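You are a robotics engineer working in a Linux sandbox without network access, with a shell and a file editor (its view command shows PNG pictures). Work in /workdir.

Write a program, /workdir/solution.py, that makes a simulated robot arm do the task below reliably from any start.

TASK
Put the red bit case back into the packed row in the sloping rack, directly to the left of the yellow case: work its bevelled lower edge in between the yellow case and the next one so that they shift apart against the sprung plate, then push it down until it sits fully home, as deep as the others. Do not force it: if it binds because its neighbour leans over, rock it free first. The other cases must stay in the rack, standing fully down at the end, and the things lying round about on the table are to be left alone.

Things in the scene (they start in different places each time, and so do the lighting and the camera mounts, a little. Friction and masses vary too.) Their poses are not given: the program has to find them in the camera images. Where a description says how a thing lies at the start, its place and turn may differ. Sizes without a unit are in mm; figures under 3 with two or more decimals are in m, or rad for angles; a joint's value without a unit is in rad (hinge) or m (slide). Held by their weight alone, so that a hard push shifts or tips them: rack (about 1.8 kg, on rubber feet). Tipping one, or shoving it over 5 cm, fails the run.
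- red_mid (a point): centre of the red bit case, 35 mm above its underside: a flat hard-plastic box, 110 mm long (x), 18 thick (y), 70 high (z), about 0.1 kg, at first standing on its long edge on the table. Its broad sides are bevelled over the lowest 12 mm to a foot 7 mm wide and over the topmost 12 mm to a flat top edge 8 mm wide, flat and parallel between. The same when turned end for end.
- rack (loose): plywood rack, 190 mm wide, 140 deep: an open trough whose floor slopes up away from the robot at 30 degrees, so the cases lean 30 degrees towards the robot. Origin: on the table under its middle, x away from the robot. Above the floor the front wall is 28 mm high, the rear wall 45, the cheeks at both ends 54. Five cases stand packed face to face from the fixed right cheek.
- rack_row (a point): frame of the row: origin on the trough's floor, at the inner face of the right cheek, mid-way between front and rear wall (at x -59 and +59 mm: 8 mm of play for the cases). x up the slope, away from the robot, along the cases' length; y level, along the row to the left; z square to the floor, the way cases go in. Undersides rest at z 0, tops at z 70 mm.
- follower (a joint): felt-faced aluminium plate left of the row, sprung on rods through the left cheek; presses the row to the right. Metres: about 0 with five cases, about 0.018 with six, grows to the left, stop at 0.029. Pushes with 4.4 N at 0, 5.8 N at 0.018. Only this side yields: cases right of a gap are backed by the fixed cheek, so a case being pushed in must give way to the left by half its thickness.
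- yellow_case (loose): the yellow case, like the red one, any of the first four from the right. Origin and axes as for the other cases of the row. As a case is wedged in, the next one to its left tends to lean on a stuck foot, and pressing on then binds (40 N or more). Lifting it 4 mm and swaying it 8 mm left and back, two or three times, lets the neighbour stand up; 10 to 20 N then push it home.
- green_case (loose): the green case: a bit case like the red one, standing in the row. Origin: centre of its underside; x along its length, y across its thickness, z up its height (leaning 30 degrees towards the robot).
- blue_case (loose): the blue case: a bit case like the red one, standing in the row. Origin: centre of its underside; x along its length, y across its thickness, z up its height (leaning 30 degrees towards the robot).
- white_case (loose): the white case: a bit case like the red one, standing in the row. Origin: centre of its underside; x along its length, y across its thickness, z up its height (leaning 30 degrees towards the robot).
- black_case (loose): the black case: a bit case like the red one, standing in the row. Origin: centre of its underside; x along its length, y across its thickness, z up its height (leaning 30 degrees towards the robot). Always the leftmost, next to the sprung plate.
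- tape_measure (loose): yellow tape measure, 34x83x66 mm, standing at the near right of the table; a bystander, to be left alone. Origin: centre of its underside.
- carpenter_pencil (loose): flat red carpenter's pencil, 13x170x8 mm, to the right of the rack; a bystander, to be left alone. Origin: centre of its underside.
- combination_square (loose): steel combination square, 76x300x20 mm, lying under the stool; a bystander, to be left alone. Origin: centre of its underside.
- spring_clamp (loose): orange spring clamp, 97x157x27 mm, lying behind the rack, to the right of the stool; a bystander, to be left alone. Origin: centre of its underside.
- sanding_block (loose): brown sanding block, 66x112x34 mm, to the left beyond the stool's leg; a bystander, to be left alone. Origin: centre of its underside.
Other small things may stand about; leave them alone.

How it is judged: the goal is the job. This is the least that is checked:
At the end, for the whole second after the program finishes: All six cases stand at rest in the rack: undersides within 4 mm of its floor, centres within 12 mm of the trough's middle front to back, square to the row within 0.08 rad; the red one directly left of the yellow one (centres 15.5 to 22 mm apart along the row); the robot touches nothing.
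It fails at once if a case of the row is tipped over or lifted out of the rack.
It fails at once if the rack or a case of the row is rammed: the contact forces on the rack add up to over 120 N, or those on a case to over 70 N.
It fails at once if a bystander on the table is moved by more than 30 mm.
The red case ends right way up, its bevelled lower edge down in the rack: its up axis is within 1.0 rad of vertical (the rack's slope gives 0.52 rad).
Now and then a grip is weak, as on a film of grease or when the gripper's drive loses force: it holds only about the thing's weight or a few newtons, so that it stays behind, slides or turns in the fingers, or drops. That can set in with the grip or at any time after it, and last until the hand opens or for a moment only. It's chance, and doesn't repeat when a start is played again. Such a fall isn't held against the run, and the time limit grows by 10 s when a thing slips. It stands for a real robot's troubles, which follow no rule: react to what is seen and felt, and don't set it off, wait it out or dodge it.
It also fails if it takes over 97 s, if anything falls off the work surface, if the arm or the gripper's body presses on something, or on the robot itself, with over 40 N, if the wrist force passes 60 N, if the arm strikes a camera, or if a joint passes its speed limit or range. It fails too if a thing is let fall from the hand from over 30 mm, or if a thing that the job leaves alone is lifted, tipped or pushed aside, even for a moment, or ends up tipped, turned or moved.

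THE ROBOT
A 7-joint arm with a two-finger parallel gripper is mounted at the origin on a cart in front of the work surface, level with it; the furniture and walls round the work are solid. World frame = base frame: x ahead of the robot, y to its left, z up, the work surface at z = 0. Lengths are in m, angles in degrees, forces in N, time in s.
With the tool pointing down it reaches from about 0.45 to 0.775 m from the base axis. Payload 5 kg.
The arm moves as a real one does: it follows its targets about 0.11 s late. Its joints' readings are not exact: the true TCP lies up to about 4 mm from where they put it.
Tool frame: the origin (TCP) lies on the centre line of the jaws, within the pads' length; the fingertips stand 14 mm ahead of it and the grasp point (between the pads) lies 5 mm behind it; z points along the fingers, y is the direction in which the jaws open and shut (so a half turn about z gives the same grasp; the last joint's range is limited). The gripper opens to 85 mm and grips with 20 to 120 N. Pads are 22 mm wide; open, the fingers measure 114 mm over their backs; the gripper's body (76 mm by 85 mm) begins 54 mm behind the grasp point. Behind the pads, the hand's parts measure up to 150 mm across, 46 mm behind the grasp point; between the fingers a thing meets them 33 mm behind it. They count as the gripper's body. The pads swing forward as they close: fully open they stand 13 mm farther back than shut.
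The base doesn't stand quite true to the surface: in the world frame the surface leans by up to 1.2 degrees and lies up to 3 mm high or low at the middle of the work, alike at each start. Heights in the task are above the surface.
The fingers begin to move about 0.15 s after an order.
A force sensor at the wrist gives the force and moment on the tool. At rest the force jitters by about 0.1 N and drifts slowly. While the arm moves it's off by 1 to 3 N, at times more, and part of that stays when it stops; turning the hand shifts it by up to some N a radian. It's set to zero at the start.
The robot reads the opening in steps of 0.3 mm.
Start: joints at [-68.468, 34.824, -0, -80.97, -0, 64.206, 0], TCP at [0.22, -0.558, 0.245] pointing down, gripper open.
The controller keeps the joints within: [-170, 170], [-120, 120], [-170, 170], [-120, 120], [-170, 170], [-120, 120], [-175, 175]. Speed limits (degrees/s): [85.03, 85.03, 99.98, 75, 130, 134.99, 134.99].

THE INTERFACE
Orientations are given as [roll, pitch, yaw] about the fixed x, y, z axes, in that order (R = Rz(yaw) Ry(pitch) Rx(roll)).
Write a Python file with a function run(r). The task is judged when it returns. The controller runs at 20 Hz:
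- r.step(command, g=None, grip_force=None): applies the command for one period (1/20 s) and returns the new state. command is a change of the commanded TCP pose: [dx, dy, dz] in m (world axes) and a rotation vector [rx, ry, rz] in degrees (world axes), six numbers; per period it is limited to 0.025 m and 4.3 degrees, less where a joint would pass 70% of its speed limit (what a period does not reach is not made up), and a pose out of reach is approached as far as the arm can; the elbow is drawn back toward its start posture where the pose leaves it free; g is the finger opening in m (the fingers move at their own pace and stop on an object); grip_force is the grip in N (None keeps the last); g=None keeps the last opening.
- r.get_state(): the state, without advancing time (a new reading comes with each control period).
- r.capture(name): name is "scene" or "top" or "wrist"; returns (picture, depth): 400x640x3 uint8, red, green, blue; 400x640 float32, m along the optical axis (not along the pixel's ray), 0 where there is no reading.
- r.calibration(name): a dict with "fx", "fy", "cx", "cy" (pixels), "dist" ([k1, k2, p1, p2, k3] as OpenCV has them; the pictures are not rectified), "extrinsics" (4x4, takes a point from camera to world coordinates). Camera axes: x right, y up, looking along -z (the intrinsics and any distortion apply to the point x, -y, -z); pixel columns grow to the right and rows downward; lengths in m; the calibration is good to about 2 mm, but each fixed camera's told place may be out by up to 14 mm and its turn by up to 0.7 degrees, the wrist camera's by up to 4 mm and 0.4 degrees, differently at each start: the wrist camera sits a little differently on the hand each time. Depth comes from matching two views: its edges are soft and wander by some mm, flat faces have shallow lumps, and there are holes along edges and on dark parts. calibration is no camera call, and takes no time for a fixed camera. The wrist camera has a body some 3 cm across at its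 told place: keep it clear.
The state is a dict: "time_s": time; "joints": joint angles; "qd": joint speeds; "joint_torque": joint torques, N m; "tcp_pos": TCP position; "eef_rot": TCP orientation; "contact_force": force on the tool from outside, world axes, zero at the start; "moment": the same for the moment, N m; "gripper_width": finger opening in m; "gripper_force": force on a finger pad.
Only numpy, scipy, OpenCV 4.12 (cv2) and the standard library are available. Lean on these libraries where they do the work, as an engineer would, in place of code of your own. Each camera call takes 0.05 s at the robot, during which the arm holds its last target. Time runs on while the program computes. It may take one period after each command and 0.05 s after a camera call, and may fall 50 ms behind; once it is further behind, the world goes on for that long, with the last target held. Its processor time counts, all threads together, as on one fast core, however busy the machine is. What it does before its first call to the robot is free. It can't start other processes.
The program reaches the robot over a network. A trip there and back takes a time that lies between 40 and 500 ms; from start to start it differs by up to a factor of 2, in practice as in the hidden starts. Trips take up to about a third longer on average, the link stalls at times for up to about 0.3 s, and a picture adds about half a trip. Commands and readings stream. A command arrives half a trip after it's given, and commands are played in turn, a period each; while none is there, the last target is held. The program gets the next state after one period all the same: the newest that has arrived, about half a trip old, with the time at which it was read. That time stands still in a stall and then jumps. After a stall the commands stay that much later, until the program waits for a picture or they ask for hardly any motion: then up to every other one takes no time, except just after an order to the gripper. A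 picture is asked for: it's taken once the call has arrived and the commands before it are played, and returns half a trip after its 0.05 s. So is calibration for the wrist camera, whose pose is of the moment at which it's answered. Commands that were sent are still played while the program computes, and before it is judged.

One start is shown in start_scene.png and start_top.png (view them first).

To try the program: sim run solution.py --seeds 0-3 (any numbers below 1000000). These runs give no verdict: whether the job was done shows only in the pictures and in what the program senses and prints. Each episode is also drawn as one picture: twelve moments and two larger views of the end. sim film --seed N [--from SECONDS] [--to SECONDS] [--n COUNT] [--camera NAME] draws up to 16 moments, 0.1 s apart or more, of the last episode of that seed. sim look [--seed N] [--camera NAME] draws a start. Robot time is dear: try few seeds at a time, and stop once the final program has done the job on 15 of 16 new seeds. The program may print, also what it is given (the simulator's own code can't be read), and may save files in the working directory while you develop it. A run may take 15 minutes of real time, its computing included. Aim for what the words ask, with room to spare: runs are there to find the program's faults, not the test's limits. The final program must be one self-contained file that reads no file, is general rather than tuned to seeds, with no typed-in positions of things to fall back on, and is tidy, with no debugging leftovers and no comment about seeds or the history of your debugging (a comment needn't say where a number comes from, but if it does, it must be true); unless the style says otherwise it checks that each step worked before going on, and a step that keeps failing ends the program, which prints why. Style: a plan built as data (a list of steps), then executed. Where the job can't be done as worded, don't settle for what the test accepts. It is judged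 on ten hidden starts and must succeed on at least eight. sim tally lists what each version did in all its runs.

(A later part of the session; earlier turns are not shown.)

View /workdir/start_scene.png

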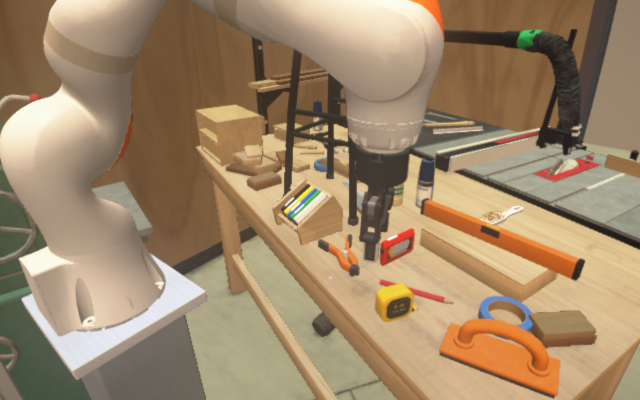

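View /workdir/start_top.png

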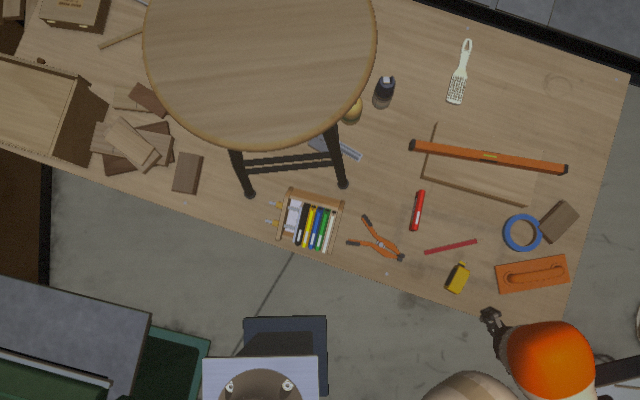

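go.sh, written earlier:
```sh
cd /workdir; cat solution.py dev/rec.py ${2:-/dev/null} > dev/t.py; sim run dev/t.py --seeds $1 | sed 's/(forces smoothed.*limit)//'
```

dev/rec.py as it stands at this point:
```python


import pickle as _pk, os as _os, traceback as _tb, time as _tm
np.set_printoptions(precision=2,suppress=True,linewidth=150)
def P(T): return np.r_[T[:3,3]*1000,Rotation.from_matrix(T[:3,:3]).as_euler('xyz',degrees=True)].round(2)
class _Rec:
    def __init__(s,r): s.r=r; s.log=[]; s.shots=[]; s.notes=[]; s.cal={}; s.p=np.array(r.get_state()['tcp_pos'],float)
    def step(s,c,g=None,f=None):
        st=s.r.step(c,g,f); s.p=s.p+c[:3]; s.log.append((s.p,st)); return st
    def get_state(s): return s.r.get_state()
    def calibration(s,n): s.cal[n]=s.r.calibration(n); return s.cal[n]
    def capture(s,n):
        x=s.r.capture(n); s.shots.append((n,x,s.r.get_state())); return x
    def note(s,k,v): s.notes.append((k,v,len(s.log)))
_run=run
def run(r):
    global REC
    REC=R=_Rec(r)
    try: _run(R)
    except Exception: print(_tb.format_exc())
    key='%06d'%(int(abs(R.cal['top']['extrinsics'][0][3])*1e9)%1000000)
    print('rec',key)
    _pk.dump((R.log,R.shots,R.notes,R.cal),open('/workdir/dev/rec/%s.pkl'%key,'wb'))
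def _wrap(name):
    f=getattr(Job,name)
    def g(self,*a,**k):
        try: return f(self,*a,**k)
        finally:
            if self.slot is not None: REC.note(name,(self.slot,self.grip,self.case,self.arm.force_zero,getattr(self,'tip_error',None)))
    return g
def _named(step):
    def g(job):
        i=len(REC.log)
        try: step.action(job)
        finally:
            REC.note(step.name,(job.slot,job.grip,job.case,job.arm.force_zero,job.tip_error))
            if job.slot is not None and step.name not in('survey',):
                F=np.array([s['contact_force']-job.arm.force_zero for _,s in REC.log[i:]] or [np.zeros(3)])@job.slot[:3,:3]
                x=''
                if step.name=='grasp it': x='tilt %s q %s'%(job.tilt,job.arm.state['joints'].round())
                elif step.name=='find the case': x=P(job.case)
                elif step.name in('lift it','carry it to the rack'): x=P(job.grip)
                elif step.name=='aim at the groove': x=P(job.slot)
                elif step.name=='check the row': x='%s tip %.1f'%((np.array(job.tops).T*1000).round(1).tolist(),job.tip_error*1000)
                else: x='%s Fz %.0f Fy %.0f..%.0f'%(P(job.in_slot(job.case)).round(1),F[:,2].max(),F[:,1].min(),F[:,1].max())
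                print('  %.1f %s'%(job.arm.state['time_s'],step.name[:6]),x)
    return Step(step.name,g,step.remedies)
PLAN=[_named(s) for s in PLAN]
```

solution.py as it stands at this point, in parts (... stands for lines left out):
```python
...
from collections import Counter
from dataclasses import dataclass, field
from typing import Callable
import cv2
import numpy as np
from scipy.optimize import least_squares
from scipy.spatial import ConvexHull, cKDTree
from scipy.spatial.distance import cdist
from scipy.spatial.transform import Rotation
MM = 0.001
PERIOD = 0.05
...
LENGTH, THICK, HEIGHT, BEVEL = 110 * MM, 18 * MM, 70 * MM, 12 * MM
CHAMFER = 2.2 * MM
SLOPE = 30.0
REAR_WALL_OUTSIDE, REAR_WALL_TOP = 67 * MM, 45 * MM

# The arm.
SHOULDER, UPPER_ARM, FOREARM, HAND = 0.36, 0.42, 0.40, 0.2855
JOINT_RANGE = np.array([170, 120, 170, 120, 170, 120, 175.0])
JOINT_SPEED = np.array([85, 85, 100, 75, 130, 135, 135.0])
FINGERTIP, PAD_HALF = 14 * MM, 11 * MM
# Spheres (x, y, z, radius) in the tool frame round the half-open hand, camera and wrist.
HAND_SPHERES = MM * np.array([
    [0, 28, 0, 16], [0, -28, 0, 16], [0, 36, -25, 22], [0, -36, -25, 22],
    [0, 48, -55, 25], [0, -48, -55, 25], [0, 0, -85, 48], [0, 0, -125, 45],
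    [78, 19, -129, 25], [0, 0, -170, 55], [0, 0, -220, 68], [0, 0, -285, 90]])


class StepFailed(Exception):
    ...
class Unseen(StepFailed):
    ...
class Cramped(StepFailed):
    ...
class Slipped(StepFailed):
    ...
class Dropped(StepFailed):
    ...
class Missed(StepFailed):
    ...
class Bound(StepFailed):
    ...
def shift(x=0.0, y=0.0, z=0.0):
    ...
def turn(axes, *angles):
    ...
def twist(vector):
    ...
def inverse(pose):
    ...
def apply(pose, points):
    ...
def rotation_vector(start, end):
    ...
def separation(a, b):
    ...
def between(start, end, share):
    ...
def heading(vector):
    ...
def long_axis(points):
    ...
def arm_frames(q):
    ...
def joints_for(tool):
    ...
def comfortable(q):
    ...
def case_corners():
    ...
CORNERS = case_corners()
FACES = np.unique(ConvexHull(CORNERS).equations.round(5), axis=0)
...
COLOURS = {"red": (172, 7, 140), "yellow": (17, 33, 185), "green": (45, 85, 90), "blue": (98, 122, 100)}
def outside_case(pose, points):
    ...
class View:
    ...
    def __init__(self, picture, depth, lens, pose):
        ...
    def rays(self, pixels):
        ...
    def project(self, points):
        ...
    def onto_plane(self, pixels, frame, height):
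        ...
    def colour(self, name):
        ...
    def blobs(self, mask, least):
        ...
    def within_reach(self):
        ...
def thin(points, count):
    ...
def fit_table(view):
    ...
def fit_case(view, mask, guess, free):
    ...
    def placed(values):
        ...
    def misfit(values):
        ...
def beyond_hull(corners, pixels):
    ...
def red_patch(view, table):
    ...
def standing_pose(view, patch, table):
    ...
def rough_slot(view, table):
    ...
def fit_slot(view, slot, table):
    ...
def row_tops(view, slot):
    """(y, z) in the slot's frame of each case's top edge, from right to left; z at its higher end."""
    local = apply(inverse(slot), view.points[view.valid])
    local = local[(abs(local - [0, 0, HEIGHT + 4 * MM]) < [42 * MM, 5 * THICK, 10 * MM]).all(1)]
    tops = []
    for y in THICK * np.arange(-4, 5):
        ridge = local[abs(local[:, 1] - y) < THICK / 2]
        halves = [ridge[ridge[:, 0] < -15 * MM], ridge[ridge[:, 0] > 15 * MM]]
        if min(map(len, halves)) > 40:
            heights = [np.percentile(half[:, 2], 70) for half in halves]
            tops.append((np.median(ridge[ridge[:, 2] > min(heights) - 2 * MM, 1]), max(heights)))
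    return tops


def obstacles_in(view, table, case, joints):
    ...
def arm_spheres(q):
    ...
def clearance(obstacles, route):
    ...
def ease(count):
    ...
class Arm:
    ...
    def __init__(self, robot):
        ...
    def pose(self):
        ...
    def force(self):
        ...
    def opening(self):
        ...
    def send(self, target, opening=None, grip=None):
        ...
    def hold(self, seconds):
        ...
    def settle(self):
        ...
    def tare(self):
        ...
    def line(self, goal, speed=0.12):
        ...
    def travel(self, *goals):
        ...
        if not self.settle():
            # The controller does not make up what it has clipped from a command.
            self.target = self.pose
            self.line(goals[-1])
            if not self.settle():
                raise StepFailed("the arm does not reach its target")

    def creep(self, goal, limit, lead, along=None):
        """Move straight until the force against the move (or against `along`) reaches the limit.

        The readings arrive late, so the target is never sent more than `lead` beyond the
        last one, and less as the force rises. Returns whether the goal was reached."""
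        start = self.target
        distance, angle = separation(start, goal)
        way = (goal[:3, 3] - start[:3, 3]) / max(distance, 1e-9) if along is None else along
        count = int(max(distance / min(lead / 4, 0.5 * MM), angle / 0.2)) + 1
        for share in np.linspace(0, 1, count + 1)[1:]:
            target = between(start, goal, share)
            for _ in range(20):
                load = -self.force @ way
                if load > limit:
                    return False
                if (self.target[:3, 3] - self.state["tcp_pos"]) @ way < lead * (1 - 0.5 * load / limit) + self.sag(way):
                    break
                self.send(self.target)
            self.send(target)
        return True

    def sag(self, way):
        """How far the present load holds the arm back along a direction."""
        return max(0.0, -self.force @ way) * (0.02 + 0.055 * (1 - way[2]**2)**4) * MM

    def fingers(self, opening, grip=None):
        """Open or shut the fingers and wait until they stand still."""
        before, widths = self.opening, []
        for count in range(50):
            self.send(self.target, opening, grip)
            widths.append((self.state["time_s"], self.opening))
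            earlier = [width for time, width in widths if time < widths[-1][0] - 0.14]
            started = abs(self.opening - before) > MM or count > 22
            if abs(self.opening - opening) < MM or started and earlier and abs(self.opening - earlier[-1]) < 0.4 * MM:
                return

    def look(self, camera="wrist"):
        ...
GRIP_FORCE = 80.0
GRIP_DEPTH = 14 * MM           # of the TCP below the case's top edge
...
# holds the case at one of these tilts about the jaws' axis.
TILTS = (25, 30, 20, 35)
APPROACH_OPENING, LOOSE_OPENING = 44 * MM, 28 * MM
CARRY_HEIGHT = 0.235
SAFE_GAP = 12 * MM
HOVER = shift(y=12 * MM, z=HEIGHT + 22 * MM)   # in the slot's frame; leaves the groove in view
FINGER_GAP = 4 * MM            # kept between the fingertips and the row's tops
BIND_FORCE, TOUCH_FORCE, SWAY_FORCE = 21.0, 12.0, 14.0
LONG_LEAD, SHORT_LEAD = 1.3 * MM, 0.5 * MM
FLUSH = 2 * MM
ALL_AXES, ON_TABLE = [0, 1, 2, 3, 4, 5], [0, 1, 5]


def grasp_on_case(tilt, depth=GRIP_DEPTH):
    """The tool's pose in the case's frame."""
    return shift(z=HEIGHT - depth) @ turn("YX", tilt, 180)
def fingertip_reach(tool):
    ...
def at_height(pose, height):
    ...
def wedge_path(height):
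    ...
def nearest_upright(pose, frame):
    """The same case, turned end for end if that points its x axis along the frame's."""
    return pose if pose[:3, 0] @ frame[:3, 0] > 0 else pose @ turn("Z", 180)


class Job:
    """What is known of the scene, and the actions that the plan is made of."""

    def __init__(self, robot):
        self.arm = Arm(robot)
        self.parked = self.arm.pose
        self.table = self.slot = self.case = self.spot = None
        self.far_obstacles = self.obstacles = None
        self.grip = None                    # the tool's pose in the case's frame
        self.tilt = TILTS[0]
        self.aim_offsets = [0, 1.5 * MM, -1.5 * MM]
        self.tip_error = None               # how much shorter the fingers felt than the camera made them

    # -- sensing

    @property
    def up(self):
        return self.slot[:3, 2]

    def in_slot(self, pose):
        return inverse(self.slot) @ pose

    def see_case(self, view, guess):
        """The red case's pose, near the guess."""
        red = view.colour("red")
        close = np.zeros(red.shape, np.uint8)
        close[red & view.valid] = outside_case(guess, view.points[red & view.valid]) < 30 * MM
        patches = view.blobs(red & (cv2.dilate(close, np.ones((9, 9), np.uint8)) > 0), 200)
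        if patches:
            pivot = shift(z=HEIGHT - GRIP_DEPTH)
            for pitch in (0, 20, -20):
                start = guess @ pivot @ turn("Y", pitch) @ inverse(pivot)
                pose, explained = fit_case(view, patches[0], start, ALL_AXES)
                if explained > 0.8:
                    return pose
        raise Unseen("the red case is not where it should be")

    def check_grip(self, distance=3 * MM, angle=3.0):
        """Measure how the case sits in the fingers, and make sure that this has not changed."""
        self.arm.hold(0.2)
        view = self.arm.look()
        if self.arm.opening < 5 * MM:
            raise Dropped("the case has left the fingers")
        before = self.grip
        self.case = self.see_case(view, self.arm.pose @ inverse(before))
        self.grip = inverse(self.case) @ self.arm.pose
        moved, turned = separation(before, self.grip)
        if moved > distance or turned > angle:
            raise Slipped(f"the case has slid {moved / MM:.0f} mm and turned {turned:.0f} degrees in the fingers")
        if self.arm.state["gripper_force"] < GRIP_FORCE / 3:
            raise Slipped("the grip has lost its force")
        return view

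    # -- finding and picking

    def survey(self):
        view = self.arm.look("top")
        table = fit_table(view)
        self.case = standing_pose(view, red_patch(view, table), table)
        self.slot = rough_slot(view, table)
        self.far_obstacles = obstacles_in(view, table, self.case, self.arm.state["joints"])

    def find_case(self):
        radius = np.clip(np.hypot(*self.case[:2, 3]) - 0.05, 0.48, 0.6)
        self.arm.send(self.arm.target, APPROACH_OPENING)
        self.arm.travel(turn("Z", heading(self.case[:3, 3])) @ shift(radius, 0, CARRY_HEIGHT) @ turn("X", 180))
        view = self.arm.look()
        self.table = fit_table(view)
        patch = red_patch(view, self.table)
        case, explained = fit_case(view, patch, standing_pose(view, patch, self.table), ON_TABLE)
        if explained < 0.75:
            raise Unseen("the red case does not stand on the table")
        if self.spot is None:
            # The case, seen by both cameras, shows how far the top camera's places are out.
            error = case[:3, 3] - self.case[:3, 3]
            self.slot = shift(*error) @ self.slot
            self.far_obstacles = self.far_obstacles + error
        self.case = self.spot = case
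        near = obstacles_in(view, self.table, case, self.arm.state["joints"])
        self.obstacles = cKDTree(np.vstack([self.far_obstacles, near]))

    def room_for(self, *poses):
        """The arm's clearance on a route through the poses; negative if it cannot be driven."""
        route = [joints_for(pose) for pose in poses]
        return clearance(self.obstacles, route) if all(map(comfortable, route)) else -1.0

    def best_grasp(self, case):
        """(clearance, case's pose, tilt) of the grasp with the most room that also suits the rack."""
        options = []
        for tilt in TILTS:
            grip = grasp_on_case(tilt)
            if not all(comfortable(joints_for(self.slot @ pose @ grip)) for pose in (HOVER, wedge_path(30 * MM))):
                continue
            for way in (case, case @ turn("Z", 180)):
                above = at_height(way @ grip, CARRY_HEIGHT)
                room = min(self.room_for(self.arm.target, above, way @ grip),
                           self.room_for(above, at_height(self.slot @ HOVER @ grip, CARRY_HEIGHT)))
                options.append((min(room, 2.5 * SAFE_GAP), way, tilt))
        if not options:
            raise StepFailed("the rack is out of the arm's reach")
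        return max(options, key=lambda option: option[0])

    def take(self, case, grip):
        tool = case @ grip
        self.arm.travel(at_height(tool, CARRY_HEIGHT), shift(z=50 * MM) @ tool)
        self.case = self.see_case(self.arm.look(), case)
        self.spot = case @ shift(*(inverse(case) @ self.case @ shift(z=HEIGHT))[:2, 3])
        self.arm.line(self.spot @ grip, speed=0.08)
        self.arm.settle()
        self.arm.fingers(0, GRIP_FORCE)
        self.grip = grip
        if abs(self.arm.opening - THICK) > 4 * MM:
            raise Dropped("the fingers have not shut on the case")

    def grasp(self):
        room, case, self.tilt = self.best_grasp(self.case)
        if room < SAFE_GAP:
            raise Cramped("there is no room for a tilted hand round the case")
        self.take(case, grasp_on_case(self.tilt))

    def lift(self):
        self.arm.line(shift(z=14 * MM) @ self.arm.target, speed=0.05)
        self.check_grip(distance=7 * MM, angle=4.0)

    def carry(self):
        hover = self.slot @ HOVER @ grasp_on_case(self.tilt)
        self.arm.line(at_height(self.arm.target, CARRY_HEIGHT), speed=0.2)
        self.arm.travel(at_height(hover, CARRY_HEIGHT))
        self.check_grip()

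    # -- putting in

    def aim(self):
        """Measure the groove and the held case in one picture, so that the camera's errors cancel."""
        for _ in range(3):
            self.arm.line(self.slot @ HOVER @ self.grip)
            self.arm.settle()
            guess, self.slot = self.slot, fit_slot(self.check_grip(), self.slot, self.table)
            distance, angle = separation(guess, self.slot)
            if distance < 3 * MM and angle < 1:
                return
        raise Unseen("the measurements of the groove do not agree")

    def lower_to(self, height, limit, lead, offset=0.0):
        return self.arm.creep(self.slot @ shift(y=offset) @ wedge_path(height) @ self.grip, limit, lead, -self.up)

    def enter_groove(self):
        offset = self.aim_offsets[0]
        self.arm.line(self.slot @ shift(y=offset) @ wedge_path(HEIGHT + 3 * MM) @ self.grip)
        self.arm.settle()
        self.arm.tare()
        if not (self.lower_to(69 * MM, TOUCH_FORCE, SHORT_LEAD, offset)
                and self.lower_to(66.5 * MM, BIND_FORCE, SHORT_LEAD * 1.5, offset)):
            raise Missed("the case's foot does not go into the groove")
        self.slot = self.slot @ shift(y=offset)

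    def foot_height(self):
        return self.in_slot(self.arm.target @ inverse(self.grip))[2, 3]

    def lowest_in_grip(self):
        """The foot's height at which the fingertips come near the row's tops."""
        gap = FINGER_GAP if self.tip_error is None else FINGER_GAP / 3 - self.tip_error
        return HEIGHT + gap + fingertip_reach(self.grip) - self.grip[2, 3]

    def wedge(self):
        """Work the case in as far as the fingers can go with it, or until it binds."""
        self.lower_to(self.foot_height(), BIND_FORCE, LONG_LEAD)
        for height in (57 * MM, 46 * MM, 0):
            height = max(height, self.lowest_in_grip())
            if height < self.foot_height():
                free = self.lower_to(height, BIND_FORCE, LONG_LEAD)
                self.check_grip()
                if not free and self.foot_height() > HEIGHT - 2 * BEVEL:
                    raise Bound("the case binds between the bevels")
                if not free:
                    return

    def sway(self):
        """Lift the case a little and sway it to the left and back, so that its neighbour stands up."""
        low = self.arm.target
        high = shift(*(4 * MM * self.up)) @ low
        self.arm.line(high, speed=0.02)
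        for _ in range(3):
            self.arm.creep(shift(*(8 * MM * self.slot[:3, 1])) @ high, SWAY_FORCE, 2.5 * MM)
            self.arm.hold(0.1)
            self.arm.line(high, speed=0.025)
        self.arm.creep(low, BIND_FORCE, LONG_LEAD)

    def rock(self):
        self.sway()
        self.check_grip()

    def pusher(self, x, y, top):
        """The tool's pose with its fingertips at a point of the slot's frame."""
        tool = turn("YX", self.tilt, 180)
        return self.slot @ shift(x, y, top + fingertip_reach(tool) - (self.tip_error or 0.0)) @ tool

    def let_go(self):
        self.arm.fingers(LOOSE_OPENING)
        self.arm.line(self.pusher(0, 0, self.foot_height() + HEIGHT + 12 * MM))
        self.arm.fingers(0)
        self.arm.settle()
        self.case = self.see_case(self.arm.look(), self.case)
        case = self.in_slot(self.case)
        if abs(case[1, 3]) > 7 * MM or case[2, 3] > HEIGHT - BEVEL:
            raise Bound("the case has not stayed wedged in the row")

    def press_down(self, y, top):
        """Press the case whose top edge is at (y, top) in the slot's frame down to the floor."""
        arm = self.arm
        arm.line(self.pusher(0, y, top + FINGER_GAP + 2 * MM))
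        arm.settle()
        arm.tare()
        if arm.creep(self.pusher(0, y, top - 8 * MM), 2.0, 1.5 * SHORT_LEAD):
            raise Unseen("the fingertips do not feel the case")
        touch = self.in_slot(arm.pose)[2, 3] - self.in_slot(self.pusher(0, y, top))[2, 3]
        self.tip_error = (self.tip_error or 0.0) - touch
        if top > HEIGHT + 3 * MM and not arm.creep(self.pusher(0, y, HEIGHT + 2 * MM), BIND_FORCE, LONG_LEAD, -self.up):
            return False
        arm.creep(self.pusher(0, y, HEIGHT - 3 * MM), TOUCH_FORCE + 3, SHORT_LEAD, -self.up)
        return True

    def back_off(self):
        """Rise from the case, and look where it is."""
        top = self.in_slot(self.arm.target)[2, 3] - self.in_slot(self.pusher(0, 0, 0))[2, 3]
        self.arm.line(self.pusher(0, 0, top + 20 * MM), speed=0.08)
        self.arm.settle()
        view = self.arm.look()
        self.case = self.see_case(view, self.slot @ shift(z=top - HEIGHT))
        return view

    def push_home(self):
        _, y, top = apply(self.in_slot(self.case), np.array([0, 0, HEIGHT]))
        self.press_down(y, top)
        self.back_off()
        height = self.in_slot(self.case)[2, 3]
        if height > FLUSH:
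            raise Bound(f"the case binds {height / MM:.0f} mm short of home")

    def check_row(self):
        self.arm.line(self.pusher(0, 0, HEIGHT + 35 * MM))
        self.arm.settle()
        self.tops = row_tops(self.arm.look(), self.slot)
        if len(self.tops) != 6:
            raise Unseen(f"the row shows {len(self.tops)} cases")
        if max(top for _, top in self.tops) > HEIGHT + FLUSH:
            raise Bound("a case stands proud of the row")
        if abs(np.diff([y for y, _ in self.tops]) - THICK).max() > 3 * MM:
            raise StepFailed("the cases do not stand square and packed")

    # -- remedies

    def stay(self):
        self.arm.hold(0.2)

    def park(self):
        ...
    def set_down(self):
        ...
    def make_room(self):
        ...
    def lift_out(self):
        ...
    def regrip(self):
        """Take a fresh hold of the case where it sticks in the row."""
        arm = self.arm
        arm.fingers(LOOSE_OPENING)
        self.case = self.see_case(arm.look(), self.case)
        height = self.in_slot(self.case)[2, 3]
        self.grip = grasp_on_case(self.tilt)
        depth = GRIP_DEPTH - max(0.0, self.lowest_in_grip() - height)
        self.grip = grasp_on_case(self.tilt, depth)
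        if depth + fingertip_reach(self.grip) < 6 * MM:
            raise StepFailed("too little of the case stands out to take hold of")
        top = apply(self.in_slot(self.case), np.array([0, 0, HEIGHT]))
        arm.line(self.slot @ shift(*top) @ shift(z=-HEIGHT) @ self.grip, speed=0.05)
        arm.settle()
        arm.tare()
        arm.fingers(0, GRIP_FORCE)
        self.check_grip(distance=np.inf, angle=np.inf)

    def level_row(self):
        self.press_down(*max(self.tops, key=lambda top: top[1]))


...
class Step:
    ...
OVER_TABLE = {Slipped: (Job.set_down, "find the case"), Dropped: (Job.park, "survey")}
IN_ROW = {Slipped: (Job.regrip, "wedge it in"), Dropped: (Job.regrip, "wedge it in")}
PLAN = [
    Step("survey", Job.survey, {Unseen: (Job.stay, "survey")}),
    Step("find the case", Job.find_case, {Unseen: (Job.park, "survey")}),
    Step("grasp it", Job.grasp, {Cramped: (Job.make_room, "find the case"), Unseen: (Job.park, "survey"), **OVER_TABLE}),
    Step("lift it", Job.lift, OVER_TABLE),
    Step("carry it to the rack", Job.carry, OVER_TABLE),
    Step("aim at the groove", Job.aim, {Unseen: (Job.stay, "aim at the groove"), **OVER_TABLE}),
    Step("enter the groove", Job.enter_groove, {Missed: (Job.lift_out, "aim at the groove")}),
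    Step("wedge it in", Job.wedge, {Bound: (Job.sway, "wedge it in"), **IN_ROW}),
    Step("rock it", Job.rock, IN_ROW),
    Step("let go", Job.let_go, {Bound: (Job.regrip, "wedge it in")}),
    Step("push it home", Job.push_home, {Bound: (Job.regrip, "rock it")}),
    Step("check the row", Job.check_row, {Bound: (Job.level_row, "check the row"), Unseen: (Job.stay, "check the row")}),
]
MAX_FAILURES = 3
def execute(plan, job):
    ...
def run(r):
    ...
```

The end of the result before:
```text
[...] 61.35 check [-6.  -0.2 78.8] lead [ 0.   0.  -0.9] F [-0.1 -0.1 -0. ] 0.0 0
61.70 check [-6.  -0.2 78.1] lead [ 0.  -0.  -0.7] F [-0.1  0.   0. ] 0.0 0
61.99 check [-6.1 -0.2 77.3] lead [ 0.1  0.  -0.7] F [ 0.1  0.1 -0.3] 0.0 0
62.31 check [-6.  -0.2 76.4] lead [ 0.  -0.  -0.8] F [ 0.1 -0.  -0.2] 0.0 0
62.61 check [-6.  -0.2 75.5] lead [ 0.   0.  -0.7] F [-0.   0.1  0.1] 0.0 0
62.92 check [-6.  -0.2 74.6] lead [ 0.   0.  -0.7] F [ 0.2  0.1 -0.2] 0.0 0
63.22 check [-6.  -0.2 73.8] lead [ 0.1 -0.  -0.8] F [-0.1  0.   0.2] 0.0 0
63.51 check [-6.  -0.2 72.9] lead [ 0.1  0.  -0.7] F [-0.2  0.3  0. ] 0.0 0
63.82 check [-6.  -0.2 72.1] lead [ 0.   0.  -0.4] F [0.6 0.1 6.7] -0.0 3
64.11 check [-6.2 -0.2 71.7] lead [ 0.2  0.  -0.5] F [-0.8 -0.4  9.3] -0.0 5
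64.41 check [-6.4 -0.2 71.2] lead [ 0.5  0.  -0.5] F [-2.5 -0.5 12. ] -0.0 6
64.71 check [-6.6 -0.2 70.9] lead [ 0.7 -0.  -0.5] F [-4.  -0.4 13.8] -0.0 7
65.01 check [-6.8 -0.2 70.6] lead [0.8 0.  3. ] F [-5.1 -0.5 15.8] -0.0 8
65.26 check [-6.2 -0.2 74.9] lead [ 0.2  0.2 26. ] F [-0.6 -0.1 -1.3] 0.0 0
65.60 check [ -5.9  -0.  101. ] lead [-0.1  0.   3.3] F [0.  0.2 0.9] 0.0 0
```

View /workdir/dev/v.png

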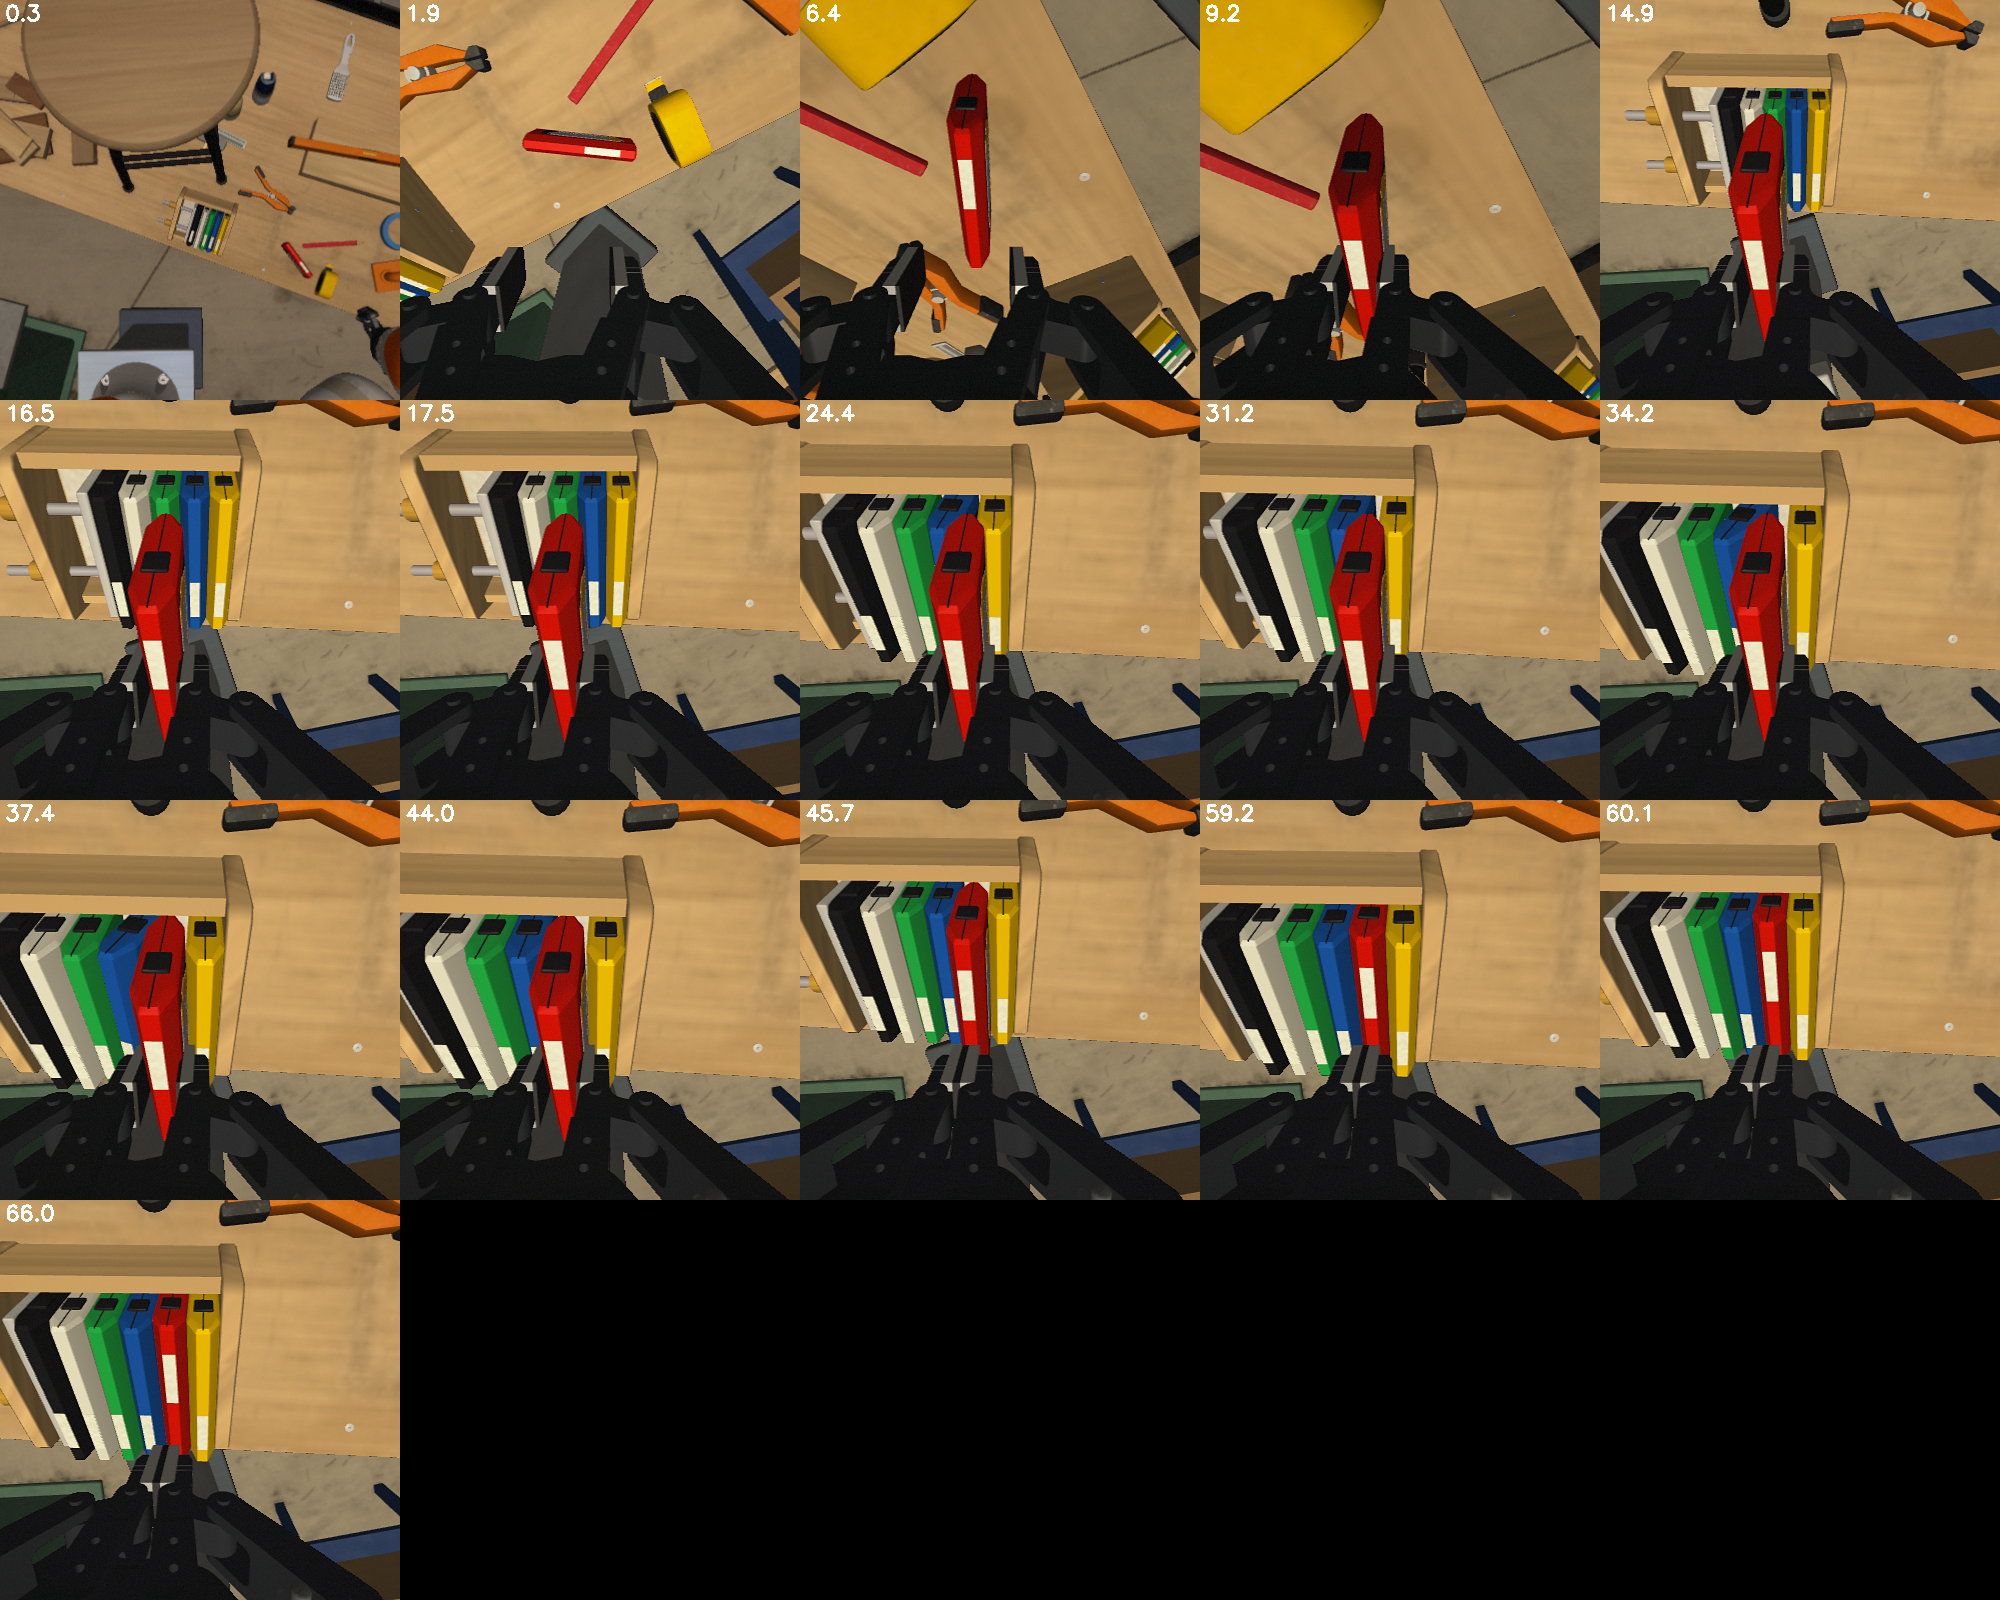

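```bash
cd /workdir; python3 - <<'E'
s=open('solution.py').read()
def rep(a,b):
    global s
    assert s.count(a)==1,(a,s.count(a)); s=s.replace(a,b)
def span(a,b,new):
    global s
    i=s.index(a); j=s.index(b,i); s=s[:i]+new+s[j:]
span('    def creep(self','    def fingers(self','''    def creep(self, goal, limit, lead, along=None, patience=6):
        """Move straight until the force against the move (or against `along`) passes the limit
        for more than `patience` periods. Returns whether the goal was reached.

        The arm is stiff and its readings arrive late, so the target is never sent more than
        `lead` beyond the last reading, and less as the force rises."""
        start = self.target
        distance, angle = separation(start, goal)
        way = (goal[:3, 3] - start[:3, 3]) / max(distance, 1e-9) if along is None else along
        count = int(max(distance / (lead / 4), angle / 0.2)) + 1
        for share in np.linspace(0, 1, count + 1)[1:]:
            loaded = 0
            for _ in range(20):
                load = max(0.0, -self.force @ way)
                ahead = (self.target[:3, 3] - self.state["tcp_pos"]) @ way - load / STIFFNESS
                if load <= limit and ahead < lead * (1 - 0.4 * load / limit):
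                    break
                loaded += load > limit
                if loaded > patience:
                    return False
                self.send(self.target)
            self.send(between(start, goal, share))
        return True

''')
rep("FINGERTIP, PAD_HALF =","STIFFNESS = 45 / MM            # N/m, along the hand\nFINGERTIP, PAD_HALF =")
rep("SWAY_FORCE, 2.5 * MM)","SWAY_FORCE, 3 * MM, patience=2)")
span('    def enter_groove','    def foot_height','''    def enter_groove(self):
        offset = self.aim_offsets[0]
        self.arm.line(self.slot @ shift(y=offset) @ wedge_path(HEIGHT + 2 * MM) @ self.grip)
        self.arm.settle()
        self.arm.tare()
        if not (self.lower_to(69 * MM, TOUCH_FORCE, SHORT_LEAD, offset)
                and self.lower_to(66.5 * MM, BIND_FORCE, SHORT_LEAD, offset)):
            raise Missed("the case's foot does not go into the groove")
        self.slot = self.slot @ shift(y=offset)

''')
rep("1.3 * MM, 0.5 * MM","1.3 * MM, 0.6 * MM")
span('    def pusher','    def check_row','''    def pusher(self, point):
        """The tool's pose with the shut pads' lowest edge at a point of the slot's frame."""
        return self.slot @ shift(*point) @ shift(z=-self.tip_error) @ turn("YX", self.tilt, 180) @ inverse(PAD_EDGE)

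    def fingertips(self, pose):
        return self.in_slot(pose @ PAD_EDGE)[:3, 3] + [0, 0, self.tip_error]

    def case_top(self):
        return apply(self.in_slot(self.case), np.array([0, 0, HEIGHT]))

    def let_go(self):
        self.arm.fingers(LOOSE_OPENING)
        self.arm.line(self.pusher(self.case_top() + [0, 0, 10 * MM]))
        self.arm.fingers(0)
        self.case = self.see_case(self.arm.look(), self.case)
        _, y, top = self.case_top()
        if abs(y) > 7 * MM or top > 2 * HEIGHT - BEVEL:
            raise Bound("the case has not stayed wedged in the row")

    def press_down(self, point):
        """Press on a point of a case's top edge until the case meets the floor or binds, and rise again."""
        arm, (x, y, top) = self.arm, point
        near_home = top < HEIGHT + 8 * MM
        arm.line(self.pusher([x, y, top + (2 * MM if self.tips_felt else FINGER_GAP + MM)]))
        arm.settle()
        arm.tare()
        if arm.creep(self.pusher([x, y, top - 10 * MM]), 2.0, SHORT_LEAD if near_home else LONG_LEAD, patience=0):
            raise Unseen("the fingertips do not feel the case")
        if not self.tips_felt:
            self.tip_error += top - self.fingertips(arm.pose)[2]
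            self.tips_felt = True
        if near_home or arm.creep(self.pusher([x, y, HEIGHT + 2 * MM]), BIND_FORCE, LONG_LEAD, -self.up):
            arm.creep(self.pusher([x, y, HEIGHT - 3 * MM]), SEAT_FORCE, SHORT_LEAD, -self.up, patience=2)
        reached = self.fingertips(arm.target)[2]
        arm.line(self.pusher([x, y, reached + 10 * MM]), speed=0.08)
        arm.line(self.pusher([0, 0, max(reached + 10 * MM, HEIGHT + 35 * MM)]))
        arm.settle()
        return reached

    def push_home(self):
        reached = self.press_down(self.case_top())
        self.view = self.arm.look()
        self.case = self.see_case(self.view, self.slot @ shift(z=reached - HEIGHT))
        height = self.in_slot(self.case)[2, 3]
        if height > 2 * FLUSH:
            raise Bound(f"the case binds {height / MM:.0f} mm short of home")

''')
span('    def check_row','    # -- remedies','''    def check_row(self):
        self.arm.hold(0.2)
        self.tops = row_tops(self.arm.look(), self.slot)
        if len(self.tops) != 6:
            raise Unseen(f"the row shows {len(self.tops)} cases")
        if self.tops[:, 2].max() > HEIGHT + FLUSH:
            raise Bound("a case stands proud of the row")
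        if abs(np.diff(self.tops[:, 1]) - THICK).max() > 3 * MM:
            raise StepFailed("the cases do not stand square and packed")

''')
rep("self.view = self.arm.look()\n        self.case = self.see_case(self.view,","self.case = self.see_case(self.arm.look(),")
rep("self.press_down(*max(self.tops, key=lambda top: top[1]))","self.press_down(self.tops[self.tops[:, 2].argmax()])")
rep('''"""(y, z) in the slot's frame of each case's top edge, from right to left; z at its higher end."""''','''"""For each case from right to left, a point in the slot's frame on the higher half of its top edge."""''')
rep('''            tops.append((np.median(ridge[ridge[:, 2] > min(heights) - 2 * MM, 1]), max(heights)))
    return tops''','''            middle = np.median(ridge[ridge[:, 2] > min(heights) - 2 * MM, 1])
            tops.append((np.sign(heights[1] - heights[0]) * 25 * MM, middle, max(heights)))
    return np.array(tops)''')
rep("FINGERTIP, PAD_HALF = 14 * MM, 11 * MM\n","PAD_HALF, FINGERTIP = 11 * MM, 14 * MM\n")
rep("FLUSH = 2 * MM","FLUSH = 1.5 * MM\nPAD_EDGE = shift(PAD_HALF, 0, FINGERTIP)       # in the tool's frame: the lowest edge of the tilted pads")
rep("BIND_FORCE, TOUCH_FORCE, SWAY_FORCE = 21.0, 12.0, 14.0","TOUCH_FORCE, SWAY_FORCE, SEAT_FORCE, BIND_FORCE = 12.0, 14.0, 15.0, 22.0")
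rep("        self.tip_error = None               # how much shorter the fingers felt than the camera made them\n",
"        self.tip_error = 0.0                # how much shorter the fingers are than the wrist camera makes them\n        self.tips_felt = False              # whether a touch has measured that\n        self.tops = None\n")
rep("gap = FINGER_GAP if self.tip_error is None else FINGER_GAP / 3 - self.tip_error","gap = (FINGER_GAP / 3 if self.tips_felt else FINGER_GAP) - self.tip_error")
rep('''        top = apply(self.in_slot(self.case), np.array([0, 0, HEIGHT]))
        arm.line(self.slot @ shift(*top) @''','''        arm.line(self.slot @ shift(*self.case_top()) @''')
open('solution.py','w').write(s)
E
sed -i "s/(np.array(job.tops).T\*1000)/(np.array(job.tops).T[1:]*1000)/" dev/rec.py
bash dev/go.sh 1; bash dev/go.sh 18; bash dev/go.sh 12;  bash dev/go.sh 10
```

```text
seed 1: ran (54.33 s, 0.39 s of it while the program computed)
  peaks : {'wrist_N': 22.24, 'joint_speed': 0.47}
  printed:
      2.7 find t [ 541.68 -317.98    4.99    1.02    0.47 -176.8 ]
      8.0 grasp  tilt 25 q [-47.  47.  12. -99.  28.  17. 111.]
      9.0 lift i [  -0.02   -3.53   55.17 -177.36   24.98    1.33]
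      14.8 carry  [  -0.05   -3.62   55.14 -177.59   24.87    1.18]
      16.4 aim at [ 516.33 -141.37   46.29   -0.99  -30.72  -12.11]
      19.9 enter  [ 2.  11.1 91.   0.9  0.3  0.2] Fz 8 Fy -5..1
      29.1 wedge  [-0.3  1.2 36.4 -0.   0.4 -0.1] Fz 22 Fy -10..-5
      35.5 rock i [-0.1  1.4 36.2 -0.   0.2 -0.1] Fz 11 Fy -10..-4
      37.4 let go [-0.1 -0.4 35.8 -2.6  0.1  0.3] Fz 5 Fy -7..1
      52.4 push i [-1.2  1.9 -0.1  2.   0.3  0.1] Fz 22 Fy -3..1
      52.9 check  [[-35.7, -18.0, -0.3, 17.3, 34.7, 52.9], [70.1, 70.0, 70.2, 70.3, 70.8, 70.6]] tip 3.2
    The red case is home, left of the yellow one.
    rec 840022
seed 1 drawn, picture: /workdir/pics/film_10_1.png
1 run
seed 18: ran (53.85 s, 0.38 s of it while the program computed)
  peaks : {'wrist_N': 18.0, 'joint_speed': 0.38}
  printed:
      2.8 find t [ 523.5  -298.38    6.07    1.24    0.28 -165.88]
      9.8 grasp  tilt 35 q [ -65.   51.   29. -105.   42.   13.   77.]
      10.8 lift i [  0.38  -0.46  55.59 179.97  35.35   0.5 ]
      16.9 carry  [  0.44  -0.41  55.46 179.98  35.32   0.24]
      19.4 aim at [ 521.35 -127.12   48.59   -0.88  -31.02  -26.42]
      22.7 enter  [ 0.1 12.4 91.7 -0.4 -0.  -0.7] Fz 6 Fy -3..1
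      30.4 wedge  [-0.2  1.3 36.5  0.  -0.1  0. ] Fz 12 Fy -7..-3
      36.5 rock i [-0.4  1.3 36.5  0.   0.3  0.1] Fz 8 Fy -8..-4
      38.3 let go [-0.8  0.1 36.3 -0.5  0.6 -0.4] Fz 4 Fy -7..0
      52.0 push i [-2.3  1.6  0.2  1.5  0.5 -0.7] Fz 17 Fy -4..0
      52.4 check  [[-70.6, -53.0, -35.7, -17.7, -0.4, 17.5], [70.3, 70.5, 70.3, 70.3, 70.3, 69.9]] tip 6.2
    The red case is home, left of the yellow one.
    rec 185781
seed 18 drawn, picture: /workdir/pics/film_11_18.png
1 run
seed 12: ran (51.67 s, 0.33 s of it while the program computed)
  peaks : {'wrist_N': 25.02, 'joint_speed': 0.51}
  printed:
      2.5 find t [ 577.79 -373.58   10.      0.      1.07  121.36]
      8.1 grasp  tilt 25 q [ -23.   50.   -6.  -91.  -28.   19. -123.]
      9.0 lift i [   0.1    -1.1    57.55 -179.75   24.72    0.42]
      13.2 carry  [   0.21   -1.08   57.42 -179.76   24.62    0.28]
      15.8 aim at [ 496.09 -159.79   49.51   -0.68  -30.89  -25.55]
      19.1 enter  [-0.6 11.6 92.3  0.3  0.2  0.7] Fz 6 Fy -6..1
      27.7 wedge  [-0.8  1.1 34.1 -0.   0.4  0.1] Fz 20 Fy -11..-5
      34.4 rock i [-0.1  1.5 33.9  0.2 -0.1 -0.1] Fz 11 Fy -12..-4
      36.1 let go [-0.4  0.1 33.  -0.6 -0.5  0.2] Fz 4 Fy -8..1
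      49.8 push i [-2.6  0.2 -0.7  0.2 -0.1  0. ] Fz 25 Fy -4..1
      50.3 check  [[-17.7, -0.2, 17.3, 34.7, 52.6, 70.2], [70.0, 69.9, 70.0, 70.1, 70.1, 70.1]] tip 4.2
    The red case is home, left of the yellow one.
    rec 302723
seed 12 drawn, picture: /workdir/pics/film_12_12.png
1 run
seed 10: ran (46.55 s, 0.29 s of it while the program computed)
  peaks : {'wrist_N': 27.97, 'joint_speed': 0.49}
  printed:
      2.5 find t [ 513.31 -394.68    2.78   -0.85    0.81   77.66]
      8.7 grasp  tilt 25 q [-50.  64.   9. -61.  14.  69.  50.]
      9.7 lift i [   0.19   -3.37   53.86 -179.15   25.23    0.53]
      13.2 carry  [   0.22   -3.48   53.87 -179.2    25.37    0.55]
      14.6 aim at [ 510.7  -193.78   44.21   -0.68  -31.01  -25.85]
      17.8 enter  [ 3.7 11.3 90.9  0.1  0.6 -0.1] Fz 6 Fy -5..1
      25.0 wedge  [-0.2  1.2 37.5 -0.1 -0.1  0.1] Fz 19 Fy -7..-5
      31.2 rock i [-0.3  1.4 37.6  0.2  0.2  0.2] Fz 9 Fy -8..-4
      33.0 let go [-0.3  0.1 37.4 -0.9  0.2  0.3] Fz 4 Fy -7..0
      44.7 push i [-0.5  1.3  0.1  1.2  0.2  0.1] Fz 27 Fy -6..0
      45.1 check  [[-70.8, -53.4, -35.7, -18.1, -0.4, 17.5], [69.9, 70.0, 70.0, 70.3, 70.4, 70.4]] tip 1.5
    The red case is home, left of the yellow one.
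    rec 577713
seed 10 drawn, picture: /workdir/pics/film_13_10.png
1 run
```

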